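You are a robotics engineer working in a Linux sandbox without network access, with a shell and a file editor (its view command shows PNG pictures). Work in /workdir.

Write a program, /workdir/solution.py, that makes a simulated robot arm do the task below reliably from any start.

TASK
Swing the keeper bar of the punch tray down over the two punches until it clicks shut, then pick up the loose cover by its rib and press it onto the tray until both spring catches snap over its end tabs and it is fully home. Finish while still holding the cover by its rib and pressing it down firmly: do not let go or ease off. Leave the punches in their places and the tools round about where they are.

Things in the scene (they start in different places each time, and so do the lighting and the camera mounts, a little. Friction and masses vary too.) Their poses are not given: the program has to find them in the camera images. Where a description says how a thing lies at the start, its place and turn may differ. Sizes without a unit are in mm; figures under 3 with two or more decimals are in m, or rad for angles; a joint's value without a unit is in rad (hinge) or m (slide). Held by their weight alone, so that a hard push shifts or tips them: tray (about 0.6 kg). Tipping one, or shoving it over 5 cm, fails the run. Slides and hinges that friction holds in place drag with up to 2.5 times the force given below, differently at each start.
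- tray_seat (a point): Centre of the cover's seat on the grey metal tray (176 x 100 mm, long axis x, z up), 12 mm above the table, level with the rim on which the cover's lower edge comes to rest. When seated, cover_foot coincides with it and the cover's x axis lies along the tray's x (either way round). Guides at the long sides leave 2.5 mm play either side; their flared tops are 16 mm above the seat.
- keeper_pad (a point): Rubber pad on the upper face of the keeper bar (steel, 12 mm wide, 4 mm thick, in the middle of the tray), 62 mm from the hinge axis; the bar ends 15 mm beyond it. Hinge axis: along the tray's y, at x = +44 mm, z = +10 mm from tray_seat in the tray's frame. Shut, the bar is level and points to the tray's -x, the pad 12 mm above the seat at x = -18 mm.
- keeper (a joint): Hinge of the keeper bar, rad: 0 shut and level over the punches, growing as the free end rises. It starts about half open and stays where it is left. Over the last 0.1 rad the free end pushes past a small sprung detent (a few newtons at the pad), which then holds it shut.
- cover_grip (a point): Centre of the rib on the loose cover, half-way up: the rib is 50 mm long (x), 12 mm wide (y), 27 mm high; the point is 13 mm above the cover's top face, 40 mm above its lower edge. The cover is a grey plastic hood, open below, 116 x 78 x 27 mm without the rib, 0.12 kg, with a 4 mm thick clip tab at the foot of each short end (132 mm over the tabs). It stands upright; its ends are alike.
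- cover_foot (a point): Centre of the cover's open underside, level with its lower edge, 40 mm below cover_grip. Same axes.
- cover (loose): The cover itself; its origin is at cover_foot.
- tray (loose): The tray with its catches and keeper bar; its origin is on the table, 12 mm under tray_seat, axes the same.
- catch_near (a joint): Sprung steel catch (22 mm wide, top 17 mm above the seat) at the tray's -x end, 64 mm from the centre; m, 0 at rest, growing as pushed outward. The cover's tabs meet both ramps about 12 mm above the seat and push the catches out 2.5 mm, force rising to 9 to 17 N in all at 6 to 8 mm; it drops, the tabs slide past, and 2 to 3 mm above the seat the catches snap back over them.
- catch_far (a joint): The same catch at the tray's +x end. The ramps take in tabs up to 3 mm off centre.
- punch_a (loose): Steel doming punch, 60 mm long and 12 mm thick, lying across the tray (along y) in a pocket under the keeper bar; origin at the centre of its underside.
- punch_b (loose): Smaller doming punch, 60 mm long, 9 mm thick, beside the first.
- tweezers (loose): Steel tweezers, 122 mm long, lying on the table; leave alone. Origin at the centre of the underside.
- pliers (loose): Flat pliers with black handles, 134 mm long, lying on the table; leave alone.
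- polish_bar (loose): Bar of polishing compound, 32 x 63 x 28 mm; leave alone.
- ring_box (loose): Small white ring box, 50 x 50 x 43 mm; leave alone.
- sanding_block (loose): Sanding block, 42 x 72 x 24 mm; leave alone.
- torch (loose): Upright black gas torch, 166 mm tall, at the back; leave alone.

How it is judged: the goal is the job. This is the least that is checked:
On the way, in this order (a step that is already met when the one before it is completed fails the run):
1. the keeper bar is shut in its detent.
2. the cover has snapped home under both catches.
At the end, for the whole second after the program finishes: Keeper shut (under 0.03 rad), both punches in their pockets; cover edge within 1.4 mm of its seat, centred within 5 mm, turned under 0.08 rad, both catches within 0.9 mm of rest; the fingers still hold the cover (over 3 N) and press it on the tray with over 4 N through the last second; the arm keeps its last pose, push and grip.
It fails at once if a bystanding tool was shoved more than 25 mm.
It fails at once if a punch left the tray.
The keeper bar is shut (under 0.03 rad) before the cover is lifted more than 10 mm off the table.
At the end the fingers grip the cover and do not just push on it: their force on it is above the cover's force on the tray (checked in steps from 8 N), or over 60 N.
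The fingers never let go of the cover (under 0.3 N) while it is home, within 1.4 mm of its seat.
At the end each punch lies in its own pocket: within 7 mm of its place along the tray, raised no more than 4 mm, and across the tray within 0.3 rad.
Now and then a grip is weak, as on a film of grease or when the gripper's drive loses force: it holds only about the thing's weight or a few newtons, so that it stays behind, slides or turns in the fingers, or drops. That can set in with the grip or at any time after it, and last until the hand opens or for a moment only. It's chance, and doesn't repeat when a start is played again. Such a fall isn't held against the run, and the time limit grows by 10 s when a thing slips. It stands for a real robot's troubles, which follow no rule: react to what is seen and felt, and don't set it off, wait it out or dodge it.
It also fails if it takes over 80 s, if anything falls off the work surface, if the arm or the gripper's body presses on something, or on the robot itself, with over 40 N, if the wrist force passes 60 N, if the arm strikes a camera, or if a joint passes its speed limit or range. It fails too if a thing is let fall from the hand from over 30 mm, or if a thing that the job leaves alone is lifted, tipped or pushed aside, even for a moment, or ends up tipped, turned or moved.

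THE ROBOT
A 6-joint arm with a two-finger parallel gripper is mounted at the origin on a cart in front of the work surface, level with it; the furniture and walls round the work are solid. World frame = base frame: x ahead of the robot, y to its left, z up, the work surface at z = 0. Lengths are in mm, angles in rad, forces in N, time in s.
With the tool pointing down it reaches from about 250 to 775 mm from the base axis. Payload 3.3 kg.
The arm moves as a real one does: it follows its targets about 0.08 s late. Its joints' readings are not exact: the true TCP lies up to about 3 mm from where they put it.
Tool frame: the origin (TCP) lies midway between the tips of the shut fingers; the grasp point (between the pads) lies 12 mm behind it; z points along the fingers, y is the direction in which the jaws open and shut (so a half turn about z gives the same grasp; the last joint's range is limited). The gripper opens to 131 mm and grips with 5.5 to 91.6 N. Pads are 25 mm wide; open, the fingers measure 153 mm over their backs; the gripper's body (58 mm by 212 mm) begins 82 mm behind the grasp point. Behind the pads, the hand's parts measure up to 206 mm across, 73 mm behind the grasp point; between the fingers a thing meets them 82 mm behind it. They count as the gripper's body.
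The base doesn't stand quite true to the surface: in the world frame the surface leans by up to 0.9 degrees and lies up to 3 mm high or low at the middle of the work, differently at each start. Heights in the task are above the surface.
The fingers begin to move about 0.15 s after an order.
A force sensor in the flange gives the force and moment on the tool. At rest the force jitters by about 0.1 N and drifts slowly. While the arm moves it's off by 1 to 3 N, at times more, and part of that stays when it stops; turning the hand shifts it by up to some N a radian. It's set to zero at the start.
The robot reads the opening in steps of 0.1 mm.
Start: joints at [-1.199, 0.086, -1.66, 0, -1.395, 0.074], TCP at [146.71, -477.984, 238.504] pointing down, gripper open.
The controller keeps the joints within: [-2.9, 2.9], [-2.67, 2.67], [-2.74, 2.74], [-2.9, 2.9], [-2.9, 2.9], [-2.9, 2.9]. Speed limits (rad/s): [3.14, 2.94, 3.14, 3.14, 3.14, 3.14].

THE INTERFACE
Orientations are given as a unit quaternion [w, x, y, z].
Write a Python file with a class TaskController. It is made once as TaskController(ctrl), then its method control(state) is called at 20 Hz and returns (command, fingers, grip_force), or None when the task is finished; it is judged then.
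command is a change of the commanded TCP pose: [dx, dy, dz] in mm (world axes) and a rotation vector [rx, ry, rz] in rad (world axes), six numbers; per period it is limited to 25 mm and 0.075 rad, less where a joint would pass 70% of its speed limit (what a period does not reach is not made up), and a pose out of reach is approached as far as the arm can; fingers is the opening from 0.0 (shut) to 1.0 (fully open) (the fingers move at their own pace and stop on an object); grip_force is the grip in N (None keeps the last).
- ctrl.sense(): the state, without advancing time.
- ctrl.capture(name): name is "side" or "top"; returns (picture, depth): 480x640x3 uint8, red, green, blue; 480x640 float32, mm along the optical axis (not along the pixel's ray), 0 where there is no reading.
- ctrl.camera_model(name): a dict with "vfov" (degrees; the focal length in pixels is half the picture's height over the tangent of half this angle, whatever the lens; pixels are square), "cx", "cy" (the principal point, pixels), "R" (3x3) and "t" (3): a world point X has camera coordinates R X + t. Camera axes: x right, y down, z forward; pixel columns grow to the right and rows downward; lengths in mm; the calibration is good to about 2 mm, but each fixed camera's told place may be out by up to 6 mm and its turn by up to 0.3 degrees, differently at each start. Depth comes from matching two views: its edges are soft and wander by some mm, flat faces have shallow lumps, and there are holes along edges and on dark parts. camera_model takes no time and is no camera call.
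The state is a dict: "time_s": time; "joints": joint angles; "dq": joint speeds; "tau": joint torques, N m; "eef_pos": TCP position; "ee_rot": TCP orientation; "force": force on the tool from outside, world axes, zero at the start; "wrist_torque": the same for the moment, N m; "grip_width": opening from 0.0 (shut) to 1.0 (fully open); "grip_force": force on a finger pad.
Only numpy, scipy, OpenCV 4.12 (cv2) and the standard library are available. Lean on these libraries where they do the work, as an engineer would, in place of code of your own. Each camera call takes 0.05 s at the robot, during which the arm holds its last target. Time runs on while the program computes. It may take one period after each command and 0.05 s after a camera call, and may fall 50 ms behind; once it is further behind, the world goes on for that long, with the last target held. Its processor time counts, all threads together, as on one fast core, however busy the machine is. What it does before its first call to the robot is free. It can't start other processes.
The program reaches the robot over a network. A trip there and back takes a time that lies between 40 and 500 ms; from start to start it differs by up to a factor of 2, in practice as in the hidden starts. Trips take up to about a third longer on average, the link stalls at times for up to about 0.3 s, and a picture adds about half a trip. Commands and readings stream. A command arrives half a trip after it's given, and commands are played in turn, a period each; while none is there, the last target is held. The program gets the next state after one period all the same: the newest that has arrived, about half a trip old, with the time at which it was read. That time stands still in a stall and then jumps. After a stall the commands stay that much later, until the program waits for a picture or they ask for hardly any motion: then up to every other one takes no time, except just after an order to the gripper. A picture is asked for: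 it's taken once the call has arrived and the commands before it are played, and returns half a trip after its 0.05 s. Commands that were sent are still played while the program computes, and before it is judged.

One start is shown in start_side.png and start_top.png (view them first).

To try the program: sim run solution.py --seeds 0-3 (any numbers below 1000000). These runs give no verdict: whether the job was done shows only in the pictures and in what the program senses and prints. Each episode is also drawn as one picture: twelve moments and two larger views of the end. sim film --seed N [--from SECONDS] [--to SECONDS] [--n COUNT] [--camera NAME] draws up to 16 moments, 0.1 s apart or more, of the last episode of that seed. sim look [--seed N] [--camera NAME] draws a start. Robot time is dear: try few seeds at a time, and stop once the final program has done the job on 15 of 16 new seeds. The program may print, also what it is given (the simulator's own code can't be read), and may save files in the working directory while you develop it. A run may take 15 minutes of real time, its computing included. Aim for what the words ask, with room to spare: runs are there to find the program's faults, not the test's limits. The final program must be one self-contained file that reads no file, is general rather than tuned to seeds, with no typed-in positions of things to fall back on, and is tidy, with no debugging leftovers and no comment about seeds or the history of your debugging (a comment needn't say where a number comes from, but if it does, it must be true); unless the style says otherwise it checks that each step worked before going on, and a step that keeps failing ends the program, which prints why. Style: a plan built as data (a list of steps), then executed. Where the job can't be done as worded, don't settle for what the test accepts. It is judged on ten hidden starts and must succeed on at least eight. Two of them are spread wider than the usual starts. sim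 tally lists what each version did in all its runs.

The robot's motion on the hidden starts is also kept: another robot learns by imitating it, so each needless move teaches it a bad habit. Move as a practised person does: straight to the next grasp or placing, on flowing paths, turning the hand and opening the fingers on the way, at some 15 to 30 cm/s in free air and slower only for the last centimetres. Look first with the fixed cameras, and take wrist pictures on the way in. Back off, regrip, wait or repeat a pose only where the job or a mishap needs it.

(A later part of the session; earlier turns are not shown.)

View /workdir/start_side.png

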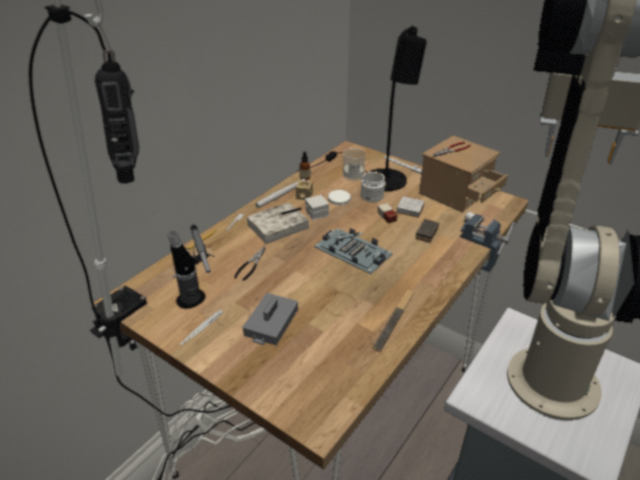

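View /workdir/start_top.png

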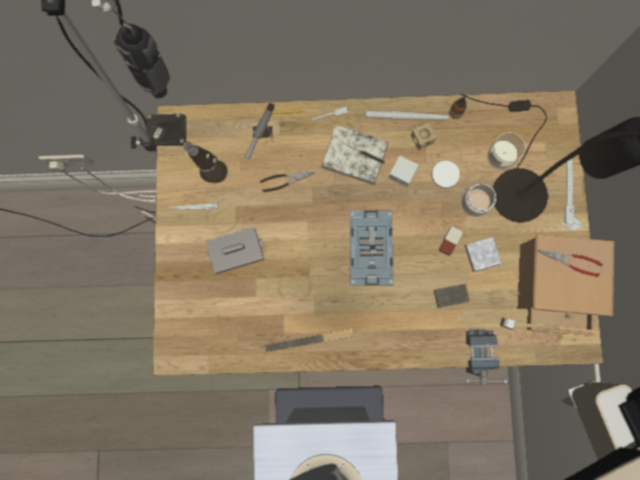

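View /workdir/pics/film_9_2.png

```bash
cd /workdir; cat > l.py <<'E'
import pickle,sys,numpy as np,cv2
np.set_printoptions(precision=1,suppress=True,linewidth=200)
log,pics,(T,C,Rw,ow)=pickle.load(open(sys.argv[1],'rb'))
for i,(tag,st,p,yaw) in enumerate(log):
    if tag in('app','tocover','carry') and i%5: continue
    if tag=='ins' and i%2: continue
    print(tag,round(st['time_s'],2),p,Rw.T@(st['eef_pos']-ow),st['force'],(st['wrist_torque']*1000).round(),round(st['grip_width']*131,1),round(st['grip_force'],1))
t=[]
for tag,n,(im,dep),m,st in pics[2:]:
    f=240/np.tan(np.radians(m['vfov']/2)); q=m['R']@st['eef_pos']+m['t']; u=(q[:2]/q[2]*f+[m['cx'],m['cy']]).astype(int)
    t.append(cv2.resize(im[u[1]-70:u[1]+60,u[0]-80:u[0]+80,::-1],None,fx=3.5,fy=3.5,interpolation=cv2.INTER_CUBIC))
t+= [t[0]*0]*(9-len(t))
cv2.imwrite('a.png',cv2.convertScaleAbs(np.vstack([np.hstack(t[i:i+3]) for i in (0,3,6)]),alpha=1.4))
E
python3 l.py data/e8.pkl
```

View /workdir/a.png

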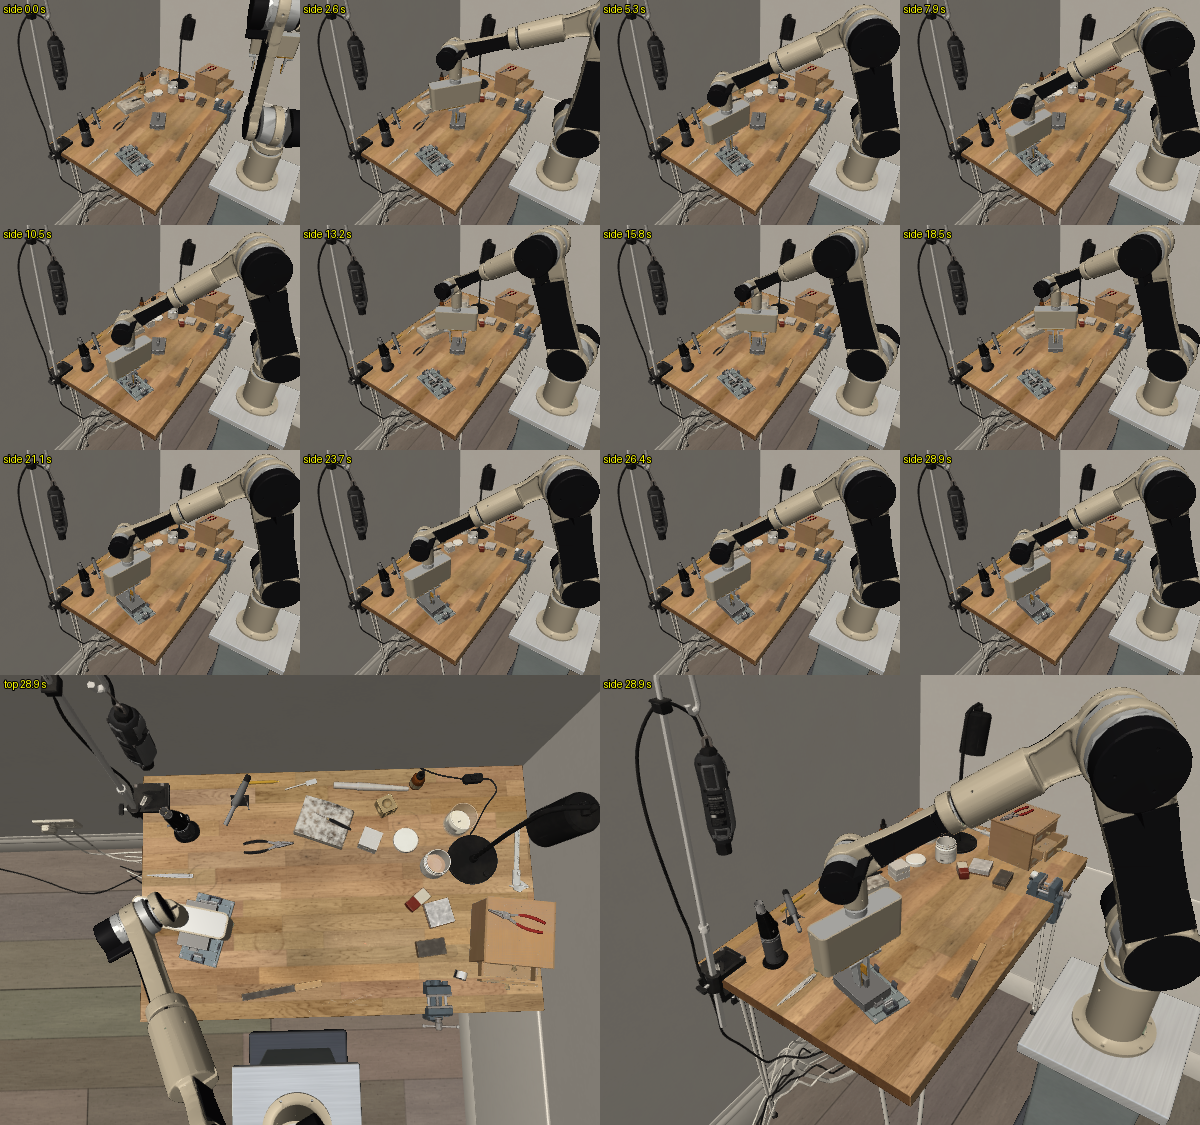

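```text
app 0.0 [ 148.7 -473.6  247.1] [ 148.2 -474.5  247.1] [0. 0. 0.] [-0.  1.  1.] 131.0 0.0
app 0.72 [ 163.  -445.4  245.7] [ 149.8 -472.1  247.7] [-0.7 -0.5 -1.3] [-36.  67.  -8.] 130.7 0.0
app 0.97 [ 194.4 -383.7  242.1] [ 165.1 -438.2  245.4] [-1.  -0.9  1.9] [-64.  43.   2.] 80.8 0.0
app 1.22 [ 237.5 -298.9  236.2] [ 198.5 -372.   242.1] [-1.5 -2.2  0.2] [-65.  21.   4.] 22.4 0.0
app 1.47 [ 287.  -201.8  227.6] [ 243.9 -286.   236.2] [ 0.6 -0.  -1.8] [-39.  19.   4.] 0.5 0.0
app 1.72 [ 337.5 -102.3  216.2] [ 293.2 -187.5  227.7] [ 0.2 -1.1 -1.8] [ 1. 31.  2.] 0.5 0.0
app 1.97 [384.9  -9.2 201.8] [342.2 -88.3 216.3] [0.1 1.3 0.3] [ 1. 31.  2.] 0.5 0.0
app 2.22 [425.8  71.1 184.9] [387.8   3.1 200.6] [ 0.3  1.5 -1.1] [0. 3. 4.] 0.5 0.0
app 2.47 [458.3 134.9 165.9] [427.5  81.  183.3] [-0.1  0.1 -0.6] [ 16. -16.  -0.] 0.5 0.0
app 2.72 [481.6 180.9 145.9] [458.7 142.  164.1] [-0.2  1.6 -1.3] [ 14.  -5. -10.] 0.5 0.0
app 2.97 [496.5 210.  126.2] [480.8 185.2 144.1] [0.4 0.2 1. ] [  4. -23.  -6.] 0.5 0.0
app 3.22 [504.4 225.6 108.3] [496.  212.2 124.6] [ 0.1 -0.4 -0.2] [  5.  -8. -13.] 0.5 0.0
app 3.47 [507.5 231.8  93.8] [504.5 226.5 106.1] [-0.8  1.   0.4] [ 4. 19. -8.] 0.5 0.0
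app 3.72 [508.2 233.2  84.7] [507.8 232.   92.6] [-0.4  0.3  0.3] [-8. 12. -0.] 0.5 0.0
app 3.97 [508.3 233.2  82.2] [510.4 234.   86.1] [0.1 1.  0.3] [-12.  -6.  -1.] 0.5 0.0
arc 4.22 [508.3 233.2  82.1] [508.9 233.3  83.2] [0.1 1.1 0.3] [-41.  19.  -3.] 0.5 0.0
arc 4.65 [508.3 233.2  81.8] [508.4 233.1  82.8] [0.6 1.  0.5] [-37.  30.  -4.] 0.5 0.0
arc 4.7 [508.3 233.2  81.3] [508.4 233.   82.8] [0.2 1.1 0.8] [-37.  34.   6.] 0.5 0.0
arc 4.75 [508.3 233.2  80.6] [508.4 233.1  82.8] [0.2 1.2 0.6] [-45.  34.  -0.] 0.5 0.0
arc 4.8 [508.2 233.3  79.7] [508.4 233.   82.7] [0.4 1.2 0.8] [-30.  25.  13.] 0.5 0.0
arc 4.85 [508.2 233.3  78.6] [508.5 233.1  82.5] [0.6 1.2 0.5] [-21.  23.   5.] 0.5 0.0
arc 4.9 [508.1 233.3  77.4] [508.5 233.1  82.1] [0.2 1.  0.6] [-36.  16.   8.] 0.5 0.0
arc 4.95 [508.  233.3  76.1] [508.5 233.1  81.4] [0.1 1.1 0.3] [-39.  23.  -4.] 0.5 0.0
arc 5.0 [507.8 233.4  74.6] [508.4 233.1  80.4] [-0.1  1.1 -0.4] [-36.  26.  -6.] 0.5 0.0
arc 5.05 [507.6 233.4  73. ] [508.3 233.1  79.3] [-0.4  1.1  0.2] [-16.  19.  -0.] 0.5 0.0
arc 5.09 [507.3 233.5  71.4] [508.2 233.1  78.3] [ 0.3  0.8 -0.3] [-29.  31. -11.] 0.5 0.0
arc 5.15 [507.  233.6  69.6] [508.  233.1  76.7] [-0.3  0.5  0.2] [-32.  26.  -3.] 0.5 0.0
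arc 5.2 [506.6 233.6  67.8] [507.9 233.1  75.3] [ 0.   1.1 -0.3] [-29.  11.  -2.] 0.5 0.0
arc 5.25 [506.2 233.8  65.9] [507.7 233.1  73.7] [0.2 1.2 0.4] [-30.  17. -14.] 0.5 0.0
arc 5.29 [505.7 233.9  64. ] [507.5 233.2  72.3] [-0.2  1.4 -0. ] [-32.  20.   0.] 0.5 0.0
arc 5.35 [505.2 234.   62.1] [507.1 233.3  70.3] [-0.2  1.2  0.3] [-34.  21. -13.] 0.5 0.0
arc 5.39 [504.6 234.1  60.1] [506.8 233.3  68.8] [-0.4  1.5 -0. ] [-43.  13. -22.] 0.5 0.0
arc 5.44 [504.  234.3  58.2] [506.4 233.4  67. ] [-0.3  1.3  1.9] [-43.  27.  -6.] 0.5 0.6
arc 5.5 [503.4 234.5  56.2] [506.  233.6  64.9] [-0.7  0.7  1.8] [-59.  31.  -6.] 0.5 0.6
arc 5.55 [502.7 234.6  54.3] [505.5 233.8  63. ] [-0.4  0.9  2. ] [-28.  22.  -9.] 0.5 0.6
arc 5.6 [502.  234.8  52.4] [504.9 233.9  61.1] [-0.1  1.6  2. ] [-23.  47.  -2.] 0.5 0.6
arc 5.64 [501.4 235.   50.6] [504.4 234.   59.4] [0.1 1.6 2. ] [-17.  60.   4.] 0.5 0.6
arc 5.69 [500.7 235.1  48.8] [503.7 234.2  57.4] [0.3 1.2 1.8] [-30.  72.   3.] 0.5 0.6
arc 5.75 [500.  235.3  47. ] [502.9 234.3  55.1] [0.1 0.5 1.9] [-17.  79.  -2.] 0.5 0.6
arc 5.8 [499.4 235.4  45.3] [502.2 234.5  53.2] [-0.   1.   1.9] [-17.  99.  -8.] 0.5 0.6
arc 5.85 [498.8 235.6  43.8] [501.5 234.6  51.3] [-0.6  0.5  2. ] [ -9. 118.  -5.] 0.5 0.6
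arc 5.89 [498.2 235.7  42.2] [500.9 234.8  49.8] [-0.2  0.5  2.1] [-18. 124.  -1.] 0.5 0.6
arc 5.95 [497.7 235.9  40.8] [500.1 235.   47.7] [-0.8  1.2  1.5] [-12. 145.  -5.] 0.5 0.6
arc 6.0 [497.2 236.   39.5] [499.4 235.1  46. ] [-0.6  1.   1.7] [ -5. 175.  -3.] 0.5 0.6
arc 6.05 [496.8 236.1  38.3] [498.8 235.3  44.4] [-1.4  1.4  2.4] [ -2. 197. -10.] 0.5 0.6
arc 6.09 [496.4 236.2  37.1] [498.4 235.4  43.1] [-1.1  1.2  1.7] [-21. 181.  -6.] 0.5 0.6
arc 6.15 [496.  236.3  36.1] [497.7 235.5  41.4] [-0.6  1.6  1.7] [  6. 184. -13.] 0.5 0.6
arc 6.2 [495.7 236.4  35.2] [497.2 235.6  40.1] [-0.2  1.3  1.5] [  2. 220.  -4.] 0.5 0.6
arc 6.25 [495.5 236.4  34.4] [496.8 235.7  38.9] [-0.5  0.5  1.7] [-11. 220.   2.] 0.5 0.6
arc 6.29 [495.3 236.5  33.7] [496.5 235.8  37.9] [-0.5  0.7  1.6] [  6. 223.   7.] 0.5 0.6
arc 6.35 [495.1 236.5  33.1] [496.1 235.9  36.7] [-0.7  1.5  1.6] [-17. 195.  -2.] 0.5 0.6
arc 6.4 [495.  236.5  32.7] [495.8 236.   35.8] [-1.   0.6  1.4] [-36. 191.  -9.] 0.5 0.6
arc 6.45 [494.9 236.6  32.4] [495.6 236.1  34.9] [-0.6  0.8  1.9] [-52. 183. -18.] 0.5 0.6
arc 6.49 [494.9 236.6  32.2] [495.4 236.1  34.3] [-0.7  0.7  1.7] [-58. 164.  -5.] 0.5 0.6
arc 6.54 [494.9 236.6  32.1] [495.2 236.1  33.7] [-0.2  0.5  1.5] [-82. 176. -18.] 0.5 0.6
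press 6.6 [494.9 236.6  31.9] [495.1 236.2  33.2] [-1.   0.3  1.2] [-86. 141.  -6.] 0.5 0.6
press 6.65 [494.9 236.6  31.7] [495.  236.2  32.8] [-0.7  0.5  1.1] [-82. 150.  -0.] 0.5 0.6
press 6.69 [494.9 236.6  31.5] [495.  236.2  32.6] [-0.6  0.7  1.2] [-81. 140. -13.] 0.5 0.6
press 6.75 [494.9 236.6  31.3] [495.  236.2  32.5] [-0.4  0.7  1.4] [-88. 147. -10.] 0.5 0.6
press 6.8 [494.9 236.6  31.1] [495.  236.2  32.4] [-0.4  0.7  1.3] [-99. 193.  -6.] 0.5 0.6
press 6.85 [494.9 236.6  30.9] [494.9 236.2  32.3] [-0.6  0.5  1.8] [-98. 225.   9.] 0.5 0.6
press 6.9 [494.9 236.6  30.7] [494.9 236.2  32. ] [-0.9  0.8  1.6] [-70. 255. -11.] 0.5 0.6
press 6.94 [494.9 236.6  30.5] [494.9 236.2  31.9] [-0.9  1.   1.7] [-69. 252.   0.] 0.5 0.6
press 7.0 [494.9 236.6  30.3] [494.9 236.2  31.6] [-0.8  0.9  1.6] [-67. 243.  -2.] 0.5 0.6
press 7.05 [494.9 236.6  30.1] [494.9 236.2  31.4] [-1.1  0.7  1.7] [-47. 268.   1.] 0.5 0.6
press 7.09 [494.9 236.6  29.9] [494.9 236.3  31.2] [-1.1  0.8  1.6] [-41. 276.  -2.] 0.5 0.6
press 7.15 [494.9 236.6  29.7] [494.9 236.3  31. ] [-1.   1.1  2. ] [-35. 254.  -8.] 0.5 0.6
press 7.2 [494.9 236.6  29.5] [494.9 236.3  30.8] [-1.2  0.8  1.9] [-38. 257.  -8.] 0.5 0.6
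press 7.25 [494.9 236.6  29.3] [494.9 236.3  30.6] [-1.5  0.9  1.5] [-41. 253.  -4.] 0.5 0.6
press 7.29 [494.9 236.6  29.1] [494.9 236.3  30.4] [-1.5  0.8  1.9] [-32. 277. -10.] 0.5 0.6
press 7.35 [494.9 236.6  28.9] [494.9 236.3  30.2] [-1.5  1.3  1.7] [-12. 270. -16.] 0.5 0.6
press 7.4 [494.9 236.6  28.7] [494.9 236.3  30. ] [-1.4  1.2  1.7] [-14. 259.  -1.] 0.5 0.6
press 7.45 [494.9 236.6  28.5] [494.9 236.3  29.8] [-1.5  1.2  2.1] [  4. 327. -11.] 0.5 0.9
press 7.5 [494.9 236.6  28.3] [494.9 236.3  29.6] [-1.9  1.4  2.9] [ 43. 395. -13.] 0.5 1.2
press 7.55 [494.9 236.6  28.1] [494.9 236.2  29.5] [-2.2  1.4  3.5] [ 60. 488.  -6.] 0.5 1.4
press 7.6 [494.9 236.6  27.9] [494.9 236.3  29.3] [-2.1  1.4  3.6] [ 26. 449. -14.] 0.5 1.5
press 7.65 [494.9 236.6  27.7] [495.  236.3  29.1] [-2.2  1.   3.5] [ 12. 463.  -4.] 0.5 1.5
press 7.7 [494.9 236.6  27.5] [495.  236.3  28.9] [-2.   1.5  3.4] [  7. 471. -16.] 0.5 1.6
press 7.75 [494.9 236.6  27.3] [495.  236.3  28.7] [-2.3  1.2  3.5] [ 29. 491. -14.] 0.5 1.7
press 7.8 [494.9 236.6  27.1] [495.  236.3  28.5] [-2.3  1.3  4.1] [ 38. 493. -23.] 0.5 1.8
press 7.85 [494.9 236.6  26.9] [495.  236.3  28.3] [-2.4  1.2  4. ] [ 18. 509.  -2.] 0.5 1.9
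press 7.9 [494.9 236.6  26.7] [495.  236.3  28.1] [-2.6  1.   3.2] [ 15. 486.  -8.] 0.5 1.5
press 7.95 [494.9 236.6  26.5] [495.  236.3  27.8] [-2.3  1.4  3.3] [ 78. 483. -22.] 0.5 1.4
press 8.0 [494.9 236.6  26.3] [495.  236.3  27.6] [-1.4  1.2  2.6] [ 77. 381. -16.] 0.5 1.1
press 8.05 [494.9 236.6  26.1] [495.  236.3  27.3] [-1.5  1.4  2.3] [ 73. 383. -21.] 0.5 0.9
press 8.1 [494.9 236.6  25.9] [494.9 236.3  27. ] [-1.3  1.3  2.6] [ 83. 357.  -6.] 0.5 0.8
press 8.15 [494.9 236.6  25.7] [494.9 236.2  26.8] [-1.3  1.5  2.3] [ 94. 365.  -9.] 0.5 0.8
press 8.2 [494.9 236.6  25.5] [494.9 236.2  26.7] [-1.4  1.5  2.3] [ 86. 364. -24.] 0.5 0.8
press 8.25 [494.9 236.6  25.3] [494.9 236.2  26.5] [-1.8  1.6  2.2] [ 87. 381. -27.] 0.5 0.9
press 8.29 [494.9 236.6  25.1] [494.9 236.2  26.3] [-1.7  1.7  2. ] [ 70. 378. -20.] 0.5 0.9
press 8.35 [494.9 236.6  24.9] [494.9 236.2  26.1] [-1.6  1.6  2.3] [ 83. 373. -12.] 0.5 0.9
press 8.4 [494.9 236.6  24.7] [494.9 236.2  25.9] [-1.5  1.5  2.1] [ 70. 397.  -6.] 0.5 0.9
press 8.45 [494.9 236.6  24.5] [494.9 236.2  25.8] [-1.2  1.   1.9] [ 41. 372.  -6.] 0.5 0.9
press 8.49 [494.9 236.6  24.3] [494.9 236.3  25.6] [-0.9  0.8  1.9] [-23. 336.  -6.] 0.5 0.9
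press 8.55 [494.9 236.6  24.1] [494.9 236.3  25.3] [-1.3  1.   1.8] [  5. 372. -10.] 0.5 0.9
press 8.6 [494.9 236.6  23.9] [494.9 236.3  25.1] [-1.4  0.9  1.8] [ 20. 395.  -1.] 0.5 0.9
press 8.65 [494.9 236.6  23.7] [494.9 236.3  24.9] [-1.1  0.8  1.6] [ 20. 327.   3.] 0.5 0.7
press 8.7 [494.9 236.6  23.5] [494.9 236.3  24.7] [-1.   0.7  1.4] [-17. 267.  -3.] 0.5 0.6
press 8.75 [494.9 236.6  23.3] [495.  236.3  24.5] [-0.5  0.6  0.5] [-51. 143. -10.] 0.5 0.3
press 8.8 [494.9 236.6  23.1] [495.1 236.3  24.3] [0.1 0.6 0.2] [-16.  33. -14.] 0.5 0.0
press 8.85 [494.9 236.6  22.9] [495.1 236.4  24.1] [0.1 0.8 0.2] [-34.  11.   3.] 0.5 0.0
press 8.9 [494.9 236.6  22.7] [495.1 236.4  23.9] [ 0.3  0.9 -0. ] [-36.  19.   9.] 0.5 0.0
press 8.95 [494.9 236.6  22.5] [495.  236.3  23.7] [ 0.1  0.8 -0.1] [-33.  12.  -5.] 0.5 0.0
press 9.0 [494.9 236.6  22.3] [495.  236.3  23.5] [0.1 0.9 0.9] [-17.  48. -16.] 0.5 0.4
press 9.05 [494.9 236.6  22.1] [495.  236.3  23.4] [0.  0.7 1.4] [-32.  96.  -4.] 0.5 0.6
press 9.1 [494.9 236.6  21.9] [495.  236.3  23.2] [-0.3  1.   1.4] [-14. 131. -10.] 0.5 0.6
press 9.15 [494.9 236.6  21.7] [495.  236.3  23.1] [-0.2  0.7  1.3] [ 17. 153.  -3.] 0.5 0.6
press 9.2 [494.9 236.6  21.5] [495.  236.3  22.9] [-0.4  0.9  2.2] [-16. 119.  -7.] 0.5 1.2
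press 9.25 [494.9 236.6  21.3] [495.  236.4  22.8] [-0.8  0.5  4.9] [-109.  238.  -12.] 0.5 2.5
press 9.3 [494.9 236.6  21.1] [495.  236.3  22.7] [-1.4  0.3  6.3] [-118.  338.  -21.] 0.5 3.2
press 9.34 [494.9 236.6  20.9] [495.1 236.4  22.7] [-1.8  0.5  7.6] [-118.  430.  -15.] 0.5 3.7
press 9.4 [494.9 236.6  20.7] [495.  236.4  22.6] [-2.5  0.5  9.2] [-146.  556.  -17.] 0.5 4.5
press 9.45 [494.9 236.6  20.5] [495.  236.4  22.5] [-3.1  0.5 10.4] [-145.  666.  -15.] 0.5 5.2
press 9.49 [494.9 236.6  20.5] [495.  236.4  22.4] [-3.4  0.  11.8] [-187.  719.  -19.] 0.5 5.8
press 9.55 [494.9 236.6  20.5] [495.1 236.4  22.4] [-3.3 -1.1 13.4] [-512.  663.  -26.] 0.5 6.6
press 9.59 [494.9 236.6  20.5] [495.1 236.4  22.3] [-3.7 -1.5 14.6] [-547.  724.  -22.] 0.5 7.2
press 9.65 [494.9 236.6  20.5] [495.1 236.4  22.3] [-4.  -1.5 16.1] [-546.  814.  -30.] 0.5 7.9
press 9.7 [494.9 236.6  20.5] [495.1 236.4  22.2] [-4.1 -1.3 16.3] [-562.  828.  -24.] 0.5 8.0
press 9.75 [494.9 236.6  20.5] [495.1 236.4  22.2] [-4.1 -1.4 16.6] [-553.  834.  -35.] 0.5 8.0
press 9.8 [494.9 236.6  20.5] [495.1 236.4  22.2] [-3.9 -1.4 16.4] [-555.  830.  -37.] 0.5 8.0
press 9.84 [494.9 236.6  20.5] [495.1 236.4  22.2] [-4.1 -1.6 16.4] [-554.  830.  -25.] 0.5 8.0
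press 9.89 [494.9 236.6  20.5] [495.1 236.4  22.3] [-4.1 -1.2 16.3] [-545.  839.  -26.] 0.5 8.0
press 9.95 [494.9 236.6  20.5] [495.1 236.4  22.2] [-4.1 -1.2 16.2] [-557.  818.  -35.] 0.5 8.0
press 10.0 [494.9 236.6  20.5] [495.1 236.4  22.2] [-4.1 -1.3 16.4] [-557.  827.  -25.] 0.5 8.0
press 10.05 [494.9 236.6  20.5] [495.1 236.4  22.2] [-4.  -1.5 16.5] [-544.  838.  -26.] 0.5 8.0
press 10.1 [494.9 236.6  20.5] [495.1 236.4  22.2] [-4.2 -1.2 16.1] [-551.  813.  -29.] 0.5 8.0
tocover 10.54 [495.  235.9  27.9] [495.1 236.5  22.3] [-3.9 -1.4 16.2] [-548.  805.  -35.] 0.5 8.0
tocover 10.79 [496.7 227.8  45.9] [493.1 235.7  25.6] [-0.1  0.7 -0.6] [-8. 22. -0.] 39.1 0.0
tocover 11.04 [502.2 201.6  67.4] [495.4 225.9  47.9] [0.  1.8 0.2] [42.  5. -2.] 52.3 0.0
tocover 11.29 [512.2 153.6  85. ] [504.1 195.6  71.6] [-0.9  2.   0.2] [21. 30.  5.] 52.3 0.0
tocover 11.53 [525.3  90.8  93.4] [516.6 146.7  89.5] [0.5 1.3 0.1] [17. 37. -7.] 52.3 0.0
tocover 11.79 [538.4  27.9  90.2] [527.8  79.8  95.5] [-0.7  0.5  0.6] [-43.  58.  -7.] 52.3 0.0
tocover 12.04 [548.5 -20.1  77. ] [539.6  17.9  93.6] [-0.2  0.6  0.2] [-61.  39. -13.] 52.3 0.0
tocover 12.29 [553.9 -46.3  58.5] [548.9 -27.1  78.6] [ 0.5 -0.9  0.4] [-76.  16. -12.] 52.3 0.0
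tocover 12.53 [555.6 -54.4  41.9] [553.8 -48.6  57.2] [ 0.2 -0.6 -0.9] [-55.  20. -15.] 52.3 0.0
tocover 12.79 [555.8 -55.1  35. ] [557.6 -54.8  41.8] [0.2 0.4 0.2] [-22.  18.   1.] 52.3 0.0
tocover 13.04 [555.8 -55.1  35. ] [556.7 -55.   36. ] [0.2 0.2 0.1] [-21.  30.  -0.] 52.3 0.0
touch 13.08 [555.8 -55.1  34.8] [556.5 -55.   35.9] [ 0.4  0.  -0.2] [-12.  34.   4.] 52.3 0.0
touch 13.13 [555.8 -55.1  34.6] [556.4 -55.   35.8] [0.2 0.1 0.2] [-20.  29.   1.] 52.3 0.0
touch 13.18 [555.8 -55.1  34.4] [556.3 -55.   35.7] [ 0.2 -0.1 -0.1] [-14.  35.   1.] 52.3 0.0
touch 13.24 [555.8 -55.1  34.2] [556.2 -55.   35.7] [-0.   0.2 -0.1] [-5. 42.  4.] 52.3 0.0
touch 13.29 [555.8 -55.1  34. ] [556.2 -55.1  35.6] [0.3 0.3 0.4] [-11.  15.   9.] 52.3 0.0
touch 13.34 [555.8 -55.1  33.8] [556.2 -55.2  35.5] [ 0.3 -0.1  0.2] [-20.  23.  -5.] 52.3 0.0
touch 13.39 [555.8 -55.1  33.6] [556.2 -55.3  35.4] [0.3 0.1 0.3] [-27.  30.  10.] 52.3 0.0
touch 13.44 [555.8 -55.1  33.4] [556.2 -55.3  35.2] [ 0.2 -0.1  0.2] [-21.  18.  10.] 52.3 0.0
touch 13.49 [555.8 -55.1  33.2] [556.1 -55.3  34.9] [0.1 0.  0.3] [-14.  11.  -5.] 52.3 0.0
touch 13.54 [555.8 -55.1  33. ] [556.  -55.3  34.6] [-0.3  0.2  0.3] [-10.  23.  -3.] 52.3 0.0
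touch 13.59 [555.8 -55.1  32.8] [555.9 -55.4  34.3] [-0.4 -0.4 -0.1] [-14.  16.   6.] 52.3 0.0
touch 13.64 [555.8 -55.1  32.6] [555.9 -55.4  34. ] [0.4 0.1 0.1] [-23.  26.   3.] 52.3 0.0
touch 13.69 [555.8 -55.1  32.4] [555.8 -55.3  33.7] [0.4 0.  0.1] [-21.  13.   5.] 52.3 0.0
touch 13.74 [555.8 -55.1  32.2] [555.8 -55.4  33.5] [ 0.2 -0.1 -0.3] [-14.  15.  -4.] 52.3 0.0
touch 13.78 [555.8 -55.1  32. ] [555.8 -55.4  33.3] [ 0.5  0.  -0.1] [-5. 23. 10.] 52.3 0.0
touch 13.84 [555.8 -55.1  31.8] [555.8 -55.4  33.1] [ 0.5 -0.  -0.1] [-17.  26.   5.] 52.3 0.0
touch 13.89 [555.8 -55.1  31.6] [555.8 -55.4  32.9] [ 0.3 -0.   0. ] [-27.  21.  -4.] 52.3 0.0
touch 13.93 [555.8 -55.1  31.4] [555.8 -55.4  32.7] [ 0.7 -0.1 -0.2] [-14.  26.  19.] 52.3 0.0
touch 13.99 [555.8 -55.1  31.2] [555.8 -55.4  32.5] [0.3 0.2 0. ] [-15.  14.  -1.] 52.3 0.0
touch 14.04 [555.8 -55.1  31. ] [555.8 -55.4  32.3] [ 0.3  0.2 -0.1] [-20.  22.   1.] 52.3 0.0
touch 14.09 [555.8 -55.1  30.8] [555.8 -55.4  32.1] [ 0.5 -0.1  0. ] [-23.  10.   0.] 52.3 0.0
touch 14.14 [555.8 -55.1  30.6] [555.8 -55.4  31.9] [0.5 0.3 0.4] [-14.  21.  -1.] 52.3 0.0
touch 14.19 [555.8 -55.1  30.4] [555.8 -55.4  31.7] [0.3 0.2 0.3] [-15.   9.  13.] 52.3 0.0
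touch 14.24 [555.8 -55.1  30.2] [555.8 -55.4  31.5] [ 0.3  0.2 -0. ] [-6. 29.  1.] 52.3 0.0
touch 14.29 [555.8 -55.1  30. ] [555.8 -55.4  31.3] [ 0.3  0.1 -0.3] [-16.  26.   6.] 52.3 0.0
touch 14.34 [555.8 -55.1  29.8] [555.8 -55.4  31.1] [ 0.4  0.5 -0.3] [-13.  16.  -8.] 52.3 0.0
touch 14.39 [555.8 -55.1  29.6] [555.8 -55.4  30.9] [ 0.4 -0.1  0.2] [-32.  12.  -3.] 52.3 0.0
touch 14.44 [555.8 -55.1  29.4] [555.8 -55.4  30.7] [0.4 0.1 0.4] [-15.  19.   1.] 52.3 0.0
touch 14.49 [555.8 -55.1  29.2] [555.8 -55.4  30.5] [0.5 0.1 0.3] [-23.  25.   1.] 52.3 0.0
touch 14.54 [555.8 -55.1  29. ] [555.8 -55.4  30.3] [-0.2  0.1  0. ] [-13.  25.  -6.] 52.3 0.0
touch 14.59 [555.8 -55.1  28.8] [555.8 -55.4  30.1] [0.2 0.4 0.3] [-26.  20.  -8.] 52.3 0.0
touch 14.64 [555.8 -55.1  28.6] [555.8 -55.4  29.9] [0.3 0.6 0.3] [-20.  28.  16.] 52.3 0.0
touch 14.69 [555.8 -55.1  28.4] [555.8 -55.4  29.7] [0.5 0.2 0.2] [-4. 21.  3.] 52.3 0.0
touch 14.74 [555.8 -55.1  28.2] [555.8 -55.4  29.5] [0.3 0.3 0.4] [-10.  22.   4.] 52.3 0.0
touch 14.79 [555.8 -55.1  28. ] [555.8 -55.4  29.3] [-0.  -0.1  0.1] [-20.  16.   7.] 52.3 0.0
touch 14.84 [555.8 -55.1  27.8] [555.8 -55.5  29.1] [ 0.1 -0.  -0.1] [-14.  17.  -3.] 52.3 0.0
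touch 14.89 [555.8 -55.1  27.6] [555.8 -55.4  28.9] [0.1 0.4 0.1] [-10.  24.  12.] 52.3 0.0
touch 14.94 [555.8 -55.1  27.4] [555.8 -55.5  28.7] [ 0.1 -0.1  0. ] [-17.  21.  -5.] 52.3 0.0
touch 14.99 [555.8 -55.1  27.2] [555.8 -55.5  28.5] [-0.   0.1  0.2] [-11.  24.   6.] 52.3 0.0
touch 15.03 [555.8 -55.1  27. ] [555.8 -55.5  28.3] [ 0.  -0.   0.3] [-11.   9.   5.] 52.3 0.0
touch 15.09 [555.8 -55.1  26.8] [555.8 -55.5  28.1] [-0.5  0.5  0.2] [-10.  18.  -8.] 52.3 0.0
touch 15.14 [555.8 -55.1  26.6] [555.8 -55.5  27.9] [0.2 0.4 0.3] [-19.  14.  11.] 52.3 0.0
touch 15.19 [555.8 -55.1  26.4] [555.8 -55.5  27.7] [-0.2  0.3  0.1] [-7. 18. -3.] 52.3 0.0
touch 15.24 [555.8 -55.1  26.2] [555.8 -55.5  27.5] [-0.2  0.2  0.3] [-20.  22.  -2.] 52.3 0.0
touch 15.29 [555.8 -55.1  26. ] [555.8 -55.5  27.3] [-0.2  0.   0.4] [-13.  11.   5.] 52.3 0.0
touch 15.34 [555.8 -55.1  25.8] [555.8 -55.5  27.1] [0.1 0.3 0.3] [-24.  19.  -0.] 52.3 0.0
touch 15.39 [555.8 -55.1  25.6] [555.8 -55.5  26.9] [0.  0.2 0.4] [-15.  37.  -6.] 52.3 0.0
touch 15.43 [555.8 -55.1  25.6] [555.8 -55.5  26.8] [-0.4  0.4  4.2] [-13. 232.  -7.] 52.3 1.8
touch 15.49 [555.8 -55.1  25.6] [555.8 -55.5  26.7] [-0.3  0.6  6.6] [-11. 280. -13.] 52.3 3.0
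touch 15.54 [555.8 -55.1  25.6] [555.8 -55.5  26.7] [-1.3  0.7  6.8] [ -2. 495. -43.] 52.3 3.2
touch 15.59 [555.8 -55.1  25.6] [555.8 -55.5  26.7] [-1.5  0.8  7.2] [ 13. 556. -54.] 52.5 3.3
touch 15.64 [555.8 -55.1  25.6] [555.8 -55.5  26.7] [-1.5  0.8  7.2] [ 16. 551. -42.] 52.5 3.3
touch 15.69 [555.8 -55.1  25.6] [555.8 -55.5  26.7] [-1.4  0.9  7.1] [ 20. 545. -48.] 52.5 3.3
touch 15.74 [555.8 -55.1  25.6] [555.8 -55.5  26.7] [-1.4  0.9  7.1] [ 17. 536. -39.] 52.5 3.3
touch 15.79 [555.8 -55.1  25.6] [555.8 -55.5  26.7] [-1.5  0.7  7.2] [ 28. 544. -44.] 52.5 3.3
touch 15.84 [555.8 -55.1  25.6] [555.8 -55.5  26.7] [-1.4  0.7  7.1] [ 12. 547. -26.] 52.5 3.3
touch 15.89 [555.8 -55.1  25.6] [555.8 -55.5  26.7] [-1.5  0.8  7.1] [ 10. 557. -41.] 52.5 3.3
touch 15.94 [555.8 -55.1  25.6] [555.8 -55.5  26.7] [-1.5  0.9  7.1] [ 12. 555. -45.] 52.5 3.3
touch 15.99 [555.8 -55.1  25.6] [555.8 -55.5  26.7] [-1.5  0.8  7.1] [ 10. 553. -28.] 52.5 3.3
touch 16.04 [555.8 -55.1  25.6] [555.8 -55.5  26.7] [-1.6  0.8  7. ] [ 11. 546. -50.] 52.5 3.3
grip 16.09 [555.8 -55.1  25.9] [555.8 -55.5  26.7] [-1.4  0.8  7.1] [ 10. 553. -45.] 52.5 3.3
grip 16.14 [555.8 -55.1  26.6] [555.8 -55.5  26.7] [-1.3  0.9  7.2] [ 19. 528. -29.] 52.5 3.3
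grip 16.19 [555.8 -55.1  27.3] [555.8 -55.5  26.7] [-1.3  0.9  7.1] [  9. 536. -45.] 52.5 3.3
grip 16.24 [555.8 -55.1  27.6] [555.8 -55.5  26.7] [-1.4  0.8  7.1] [ 15. 547. -40.] 52.5 3.3
grip 16.29 [555.8 -55.1  27.6] [555.8 -55.5  26.7] [-1.5  0.9  7. ] [ 18. 550. -42.] 52.5 3.3
grip 16.33 [555.8 -55.1  27.6] [555.8 -55.5  26.7] [-1.5  1.   7.2] [ 11. 546. -33.] 52.5 3.3
grip 16.39 [555.8 -55.1  27.6] [555.8 -55.5  26.7] [-1.1 -0.8  6.3] [-236.  408.   -5.] 45.9 2.8
grip 16.44 [555.8 -55.1  27.6] [555.8 -55.5  26.7] [-0.9 -0.4  4.7] [-182.  325.    8.] 36.2 2.2
grip 16.49 [555.8 -55.1  27.6] [555.8 -55.5  26.7] [-0.6 -0.2  3.3] [-141.  214.   -1.] 25.2 1.5
grip 16.54 [555.8 -55.1  27.6] [555.9 -55.4  26.7] [ 1.9 -0.4  2.4] [ -45. -190.    3.] 13.8 1.1
grip 16.59 [555.8 -55.1  27.6] [555.8 -55.4  26.7] [-0.1 -0.2  4.5] [-167.  227.  -17.] 11.7 80.1
grip 16.64 [555.8 -55.1  27.6] [555.8 -55.4  26.7] [-0.1 -0.2  4.6] [-197.  219.  -13.] 11.7 80.0
grip 16.69 [555.8 -55.1  27.6] [555.8 -55.4  26.7] [-0.1 -0.5  4.6] [-199.  222.  -17.] 11.7 80.0
grip 16.73 [555.8 -55.1  27.6] [555.8 -55.4  26.7] [-0.  -0.2  4.6] [-192.  220.  -30.] 11.7 80.0
grip 16.79 [555.8 -55.1  27.6] [555.8 -55.4  26.7] [-0.  -0.2  4.5] [-201.  221.  -24.] 11.7 80.1
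grip 16.83 [555.8 -55.1  27.6] [555.8 -55.4  26.7] [ 0.1 -0.2  4.6] [-181.  205.  -22.] 11.7 80.0
grip 16.89 [555.8 -55.1  27.6] [555.8 -55.4  26.7] [ 0.6 -0.5  4.4] [-173.   21.  -15.] 11.7 80.1
grip 16.93 [555.8 -55.1  27.6] [555.8 -55.4  26.7] [ 0.9 -0.   4.5] [-98. -69.   2.] 11.7 80.1
grip 16.99 [555.8 -55.1  27.6] [555.6 -55.4  26.7] [ 1.2 -0.   4. ] [-101.  -93.    2.] 11.7 80.1
grip 17.04 [555.8 -55.1  27.6] [555.5 -55.4  26.7] [ 1.  -0.   3.6] [-113. -100.    2.] 11.7 80.1
grip 17.09 [555.8 -55.1  27.6] [555.3 -55.4  26.7] [0.5 0.1 1.2] [-119.  -26.   -6.] 11.7 80.1
grip 17.14 [555.8 -55.1  27.6] [555.2 -55.4  26.8] [ 0.2  0.3 -0.8] [-24.  30.  -8.] 11.7 80.0
grip 17.19 [555.8 -55.1  27.6] [555.1 -55.4  26.9] [-0.1  0.  -0.9] [-14.  13. -18.] 11.7 80.0
grip 17.24 [555.8 -55.1  27.6] [555.1 -55.4  27. ] [-0.   0.2 -0.9] [-13.  11.   3.] 11.7 80.0
grip 17.29 [555.8 -55.1  27.6] [555.2 -55.4  27.2] [ 0.1  0.2 -1.1] [-18.   5.   6.] 11.7 80.0
grip 17.34 [555.8 -55.1  27.6] [555.2 -55.4  27.3] [ 0.   0.3 -0.8] [-15.  20. -11.] 11.7 80.0
grip 17.39 [555.8 -55.1  27.6] [555.3 -55.4  27.5] [ 0.   0.2 -0.9] [-12.   5.  -1.] 11.7 80.0
carry 17.93 [555.8 -55.   29.8] [555.4 -55.4  27.8] [-0.   0.  -1.2] [-13.  17.  -1.] 11.7 80.0
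carry 18.18 [555.  -51.1  41.1] [554.2 -55.3  30.4] [ 0.8 -0.4 -1.4] [-19.  34.  -1.] 11.7 80.0
carry 18.43 [551.6 -33.3  57.3] [554.4 -50.5  43.8] [ 0.2 -0.2 -0.5] [-60.  -4.   9.] 11.7 80.0
carry 18.67 [544.1   6.   72.8] [553.9 -29.6  62. ] [ 1.4 -1.5 -0.9] [-61. -31.  -3.] 11.7 80.0
carry 18.93 [532.9  64.2  83.6] [543.6  14.9  76.5] [ 0.3 -0.2 -2. ] [-59.  18.  10.] 11.7 80.0
carry 19.18 [520.6 128.7  87.7] [533.9  66.8  86. ] [-0.8  3.8 -0.7] [270.  77.  22.] 11.7 80.0
carry 19.43 [510.  183.8  85.7] [525.3 104.9  87.3] [ 0.1  0.8 -2.7] [-3.  3.  8.] 11.7 80.0
carry 19.68 [503.3 218.7  79.7] [511.2 165.6  88.1] [ 0.5  0.3 -0.6] [38. 29. -9.] 11.7 80.0
carry 19.93 [500.6 232.9  72.8] [502.  207.7  83.6] [-1.7  1.3 -1.3] [25. 70. -6.] 11.7 80.0
carry 20.18 [500.1 235.2  68.4] [500.2 229.2  75.4] [ 0.5  1.3 -1.4] [19. 21.  7.] 11.7 80.0
carry 20.43 [500.1 235.3  68. ] [500.2 234.6  70. ] [-0.2  0.8 -0.7] [  0.  24. -13.] 11.7 80.0
ins 21.03 [500.1 235.3  67.5] [500.8 235.3  68.9] [ 0.   0.9 -1.1] [-32.  23. -14.] 11.7 80.0
ins 21.13 [500.1 235.3  67. ] [500.8 235.3  68.9] [-0.3  0.7 -0.9] [-33.  32.  -1.] 11.7 80.0
ins 21.23 [500.1 235.3  66.5] [501.  235.5  68.8] [-0.4  1.3 -0.9] [-43.  25.  -7.] 11.7 80.0
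ins 21.33 [500.1 235.3  66. ] [501.1 235.6  68.3] [-0.3  1.1 -0.6] [-38.  25. -10.] 11.7 80.0
ins 21.43 [500.1 235.3  65.5] [501.  235.5  67.6] [ 0.1  0.9 -1.1] [-19.  27. -12.] 11.7 80.0
ins 21.53 [500.1 235.3  65. ] [500.5 235.2  66.8] [ 0.   1.  -0.8] [-32.  35. -14.] 11.7 80.0
ins 21.63 [500.1 235.3  64.5] [500.4 235.1  66.1] [-0.2  0.9 -0.8] [-21.  34.   4.] 11.7 80.0
ins 21.73 [500.1 235.3  64. ] [500.3 235.1  65.6] [ 0.   0.9 -0.7] [-24.  21.   1.] 11.7 80.0
ins 21.83 [500.1 235.3  63.5] [500.2 235.1  65. ] [ 0.4  0.5 -1. ] [-27.  24.  -3.] 11.7 80.0
ins 21.93 [500.1 235.3  63. ] [500.2 235.   64.5] [ 0.2  0.4 -0.8] [-34.  30.   3.] 11.7 80.0
ins 22.03 [500.1 235.3  62.5] [500.2 235.   64. ] [ 0.3  0.6 -0.7] [-34.  39.  -2.] 11.7 80.0
ins 22.13 [500.1 235.3  62. ] [500.2 235.   63.5] [ 0.1  0.6 -0.5] [-38.  34.  -2.] 11.7 80.0
ins 22.23 [500.1 235.3  61.5] [500.2 235.   63. ] [ 0.1  0.8 -0.7] [-29.  31.  -3.] 11.7 80.0
ins 22.33 [500.1 235.3  61. ] [500.2 235.   62.5] [ 0.2  0.9 -0.7] [-25.  25.   8.] 11.7 80.0
ins 22.43 [500.1 235.3  60.5] [500.2 235.   62. ] [-0.1  0.6 -0.7] [-24.  20.  -3.] 11.7 80.0
ins 22.53 [500.1 235.3  60. ] [500.2 235.   61.5] [-0.   0.5 -1. ] [-19.  26. -10.] 11.7 80.0
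ins 22.63 [500.1 235.3  59.5] [500.2 235.   61. ] [-0.2  0.8 -0.8] [-36.  29.  -8.] 11.7 80.0
ins 22.73 [500.1 235.3  59. ] [500.2 235.   60.5] [-0.2  0.9 -0.5] [-14.  16. -13.] 11.7 80.0
ins 22.82 [500.1 235.3  58.5] [500.2 235.   60. ] [ 0.2  0.9 -0.8] [-20.  30. -19.] 11.7 80.0
ins 22.93 [500.1 235.3  58. ] [500.2 235.   59.5] [-0.   0.7 -0.7] [-31.  29. -11.] 11.7 80.0
ins 23.03 [500.1 235.3  57.5] [500.2 235.   59. ] [-0.1  0.8 -0.6] [-38.  34. -12.] 11.7 80.0
ins 23.13 [500.1 235.3  57. ] [500.2 235.   58.5] [-0.4  0.8 -0.3] [-32.  18.  -2.] 11.7 80.0
ins 23.23 [500.1 235.3  56.5] [500.2 235.   58. ] [ 0.   0.9 -0.3] [-36.  20. -16.] 11.7 80.0
ins 23.33 [500.1 235.3  56. ] [500.2 235.   57.5] [-0.   1.1 -0.3] [-35.  15.   1.] 11.7 80.0
ins 23.43 [500.1 235.3  55.5] [500.2 235.   57. ] [-0.1  0.9 -0.6] [-46.  31. -12.] 11.7 80.0
ins 23.53 [500.1 235.3  55. ] [500.2 235.   56.5] [ 0.   0.8 -0.5] [-25.  29.   4.] 11.7 80.0
ins 23.63 [500.1 235.3  54.5] [500.2 235.   56. ] [-0.3  0.9 -0.5] [-29.  15. -14.] 11.7 80.0
ins 23.73 [500.1 235.3  54. ] [500.2 235.   55.5] [ 0.1  1.1 -0.5] [-41.  29.  -7.] 11.7 80.0
ins 23.83 [500.1 235.3  53.5] [500.2 235.   55. ] [-0.1  0.7 -0.3] [-32.  29.  -7.] 11.7 80.0
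ins 23.93 [500.1 235.3  53. ] [500.2 235.   54.5] [-0.4  0.7 -0.6] [-30.   8.  -4.] 11.7 80.0
ins 24.03 [500.1 235.3  52.5] [500.2 235.   54. ] [-0.1  1.1 -0.6] [-34.  28. -11.] 11.7 80.0
ins 24.13 [500.1 235.3  52. ] [500.2 235.   53.5] [ 0.1  1.1 -0.2] [-36.   9.   2.] 11.7 80.0
ins 24.23 [500.1 235.3  51.5] [500.2 235.   53. ] [0.2 1.  0.4] [-64.  12.  -6.] 11.7 80.0
ins 24.33 [500.1 235.3  51. ] [500.3 235.   52.6] [-0.4  0.8  1.7] [-117.    1.  -17.] 11.7 80.0
ins 24.43 [500.1 235.3  50.5] [500.4 235.1  52.4] [-0.6  0.6  2.6] [-151.  -24.  -25.] 11.7 80.1
ins 24.53 [500.1 235.3  50. ] [500.5 235.1  52. ] [-0.9  0.5  4.6] [-213.  -61.  -32.] 11.7 80.2
ins 24.63 [500.1 235.3  49.5] [500.6 235.2  51.7] [-1.4  0.5  6.6] [-276.  -71.  -38.] 11.7 80.3
ins 24.73 [500.1 235.3  49. ] [500.8 235.2  51.4] [-1.5 -0.2  7.9] [-397. -140.  -74.] 11.7 80.5
ins 24.83 [500.1 235.3  48.5] [500.8 235.3  50.8] [-0.5  2.  -0.9] [162.  63.  39.] 11.7 80.0
ins 24.93 [500.1 235.3  48. ] [500.1 235.   49.4] [ 0.2  1.3 -0.3] [  8. -80.  69.] 11.7 80.0
ins 25.03 [500.1 235.3  47.5] [499.9 234.8  48.7] [-0.1  1.3 -0.2] [39. 17. 76.] 11.7 80.0
ins 25.13 [500.1 235.3  47. ] [499.9 234.9  48.4] [-0.4  1.1  0.6] [-15. 135.  36.] 11.7 80.0
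ins 25.23 [500.1 235.3  46.5] [499.9 234.9  48.1] [-1.6  1.6  1.1] [ 14. 298.  14.] 11.7 80.0
ins 25.33 [500.1 235.3  46. ] [500.  234.9  47.6] [-1.6  0.7  1.4] [-131.  325.   -9.] 11.7 80.0
ins 25.43 [500.1 235.3  45.5] [500.  234.9  47.1] [-2.   0.8  1.7] [-156.  307.  -19.] 11.7 80.0
ins 25.53 [500.1 235.3  45. ] [500.1 234.9  46.6] [-1.9  0.7  2.1] [-165.  310.   -2.] 11.7 80.0
ins 25.63 [500.1 235.3  44.5] [500.1 235.   46.1] [-1.8  0.8  2.4] [-162.  302.  -23.] 11.7 80.0
ins 25.73 [500.1 235.3  44. ] [500.2 235.   45.7] [-2.1  1.   2.5] [-163.  310.  -22.] 11.7 80.0
ins 25.83 [500.1 235.3  43.5] [500.3 235.   45.3] [-2.2  0.7  4.5] [-228.  292.  -46.] 11.7 80.1
ins 25.93 [500.1 235.3  43. ] [500.4 235.1  45. ] [-2.2  0.2  5.8] [-378.  245.  -72.] 11.7 80.2
ins 26.03 [500.1 235.3  42.5] [500.5 235.2  44.6] [-2.6  0.5  7.6] [-368.  240.  -73.] 11.7 80.3
ins 26.13 [500.1 235.3  42. ] [500.7 235.2  44.4] [-3.   0.3  9. ] [-468.  184.  -83.] 11.7 80.5
ins 26.23 [500.1 235.3  41.5] [500.9 235.3  44.1] [-3.2 -0.4 10.6] [-552.  155.  -88.] 11.7 80.6
ins 26.33 [500.1 235.3  41. ] [500.8 235.3  43.3] [-3.   3.  11.8] [  1. 511.  41.] 11.7 80.3
ins 26.43 [500.1 235.3  40.5] [500.8 235.4  43.2] [-3.   1.1 14.3] [-453.  556.    4.] 11.7 80.3
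ins 26.53 [500.1 235.3  40. ] [500.8 235.4  43.1] [-4.3  1.7 17.6] [-453.  868.  -12.] 11.7 80.4
ins 26.63 [500.1 235.3  39.5] [500.9 235.4  43. ] [-4.8  1.4 21. ] [-571.  997.  -38.] 11.7 80.6
ins 26.73 [500.1 235.3  39.2] [501.  235.5  42.8] [-5.7  0.9 24.6] [-792. 1179.  -56.] 11.7 80.9
ins 26.83 [500.1 235.3  39.2] [501.1 235.5  42.7] [-6.3  0.8 27.9] [-949. 1319.  -73.] 11.7 81.3
ins 26.93 [500.1 235.3  39.2] [501.2 235.6  42.6] [-6.9  0.7 30.1] [-1061.  1406.   -80.] 11.7 81.7
ins 27.02 [500.1 235.3  39.2] [501.2 235.5  42.6] [-6.8  0.6 30. ] [-1069.  1419.   -83.] 11.7 81.7
ins 27.13 [500.1 235.3  39.2] [501.2 235.6  42.6] [-6.8  0.6 30.1] [-1066.  1403.   -86.] 11.7 81.7
ins 27.23 [500.1 235.3  39.2] [501.2 235.6  42.6] [-7.   0.6 30.3] [-1065.  1407.  -101.] 11.7 81.7
ins 27.33 [500.1 235.3  39.2] [501.2 235.6  42.6] [-6.9  0.5 30.1] [-1069.  1396.   -85.] 11.7 81.7
```

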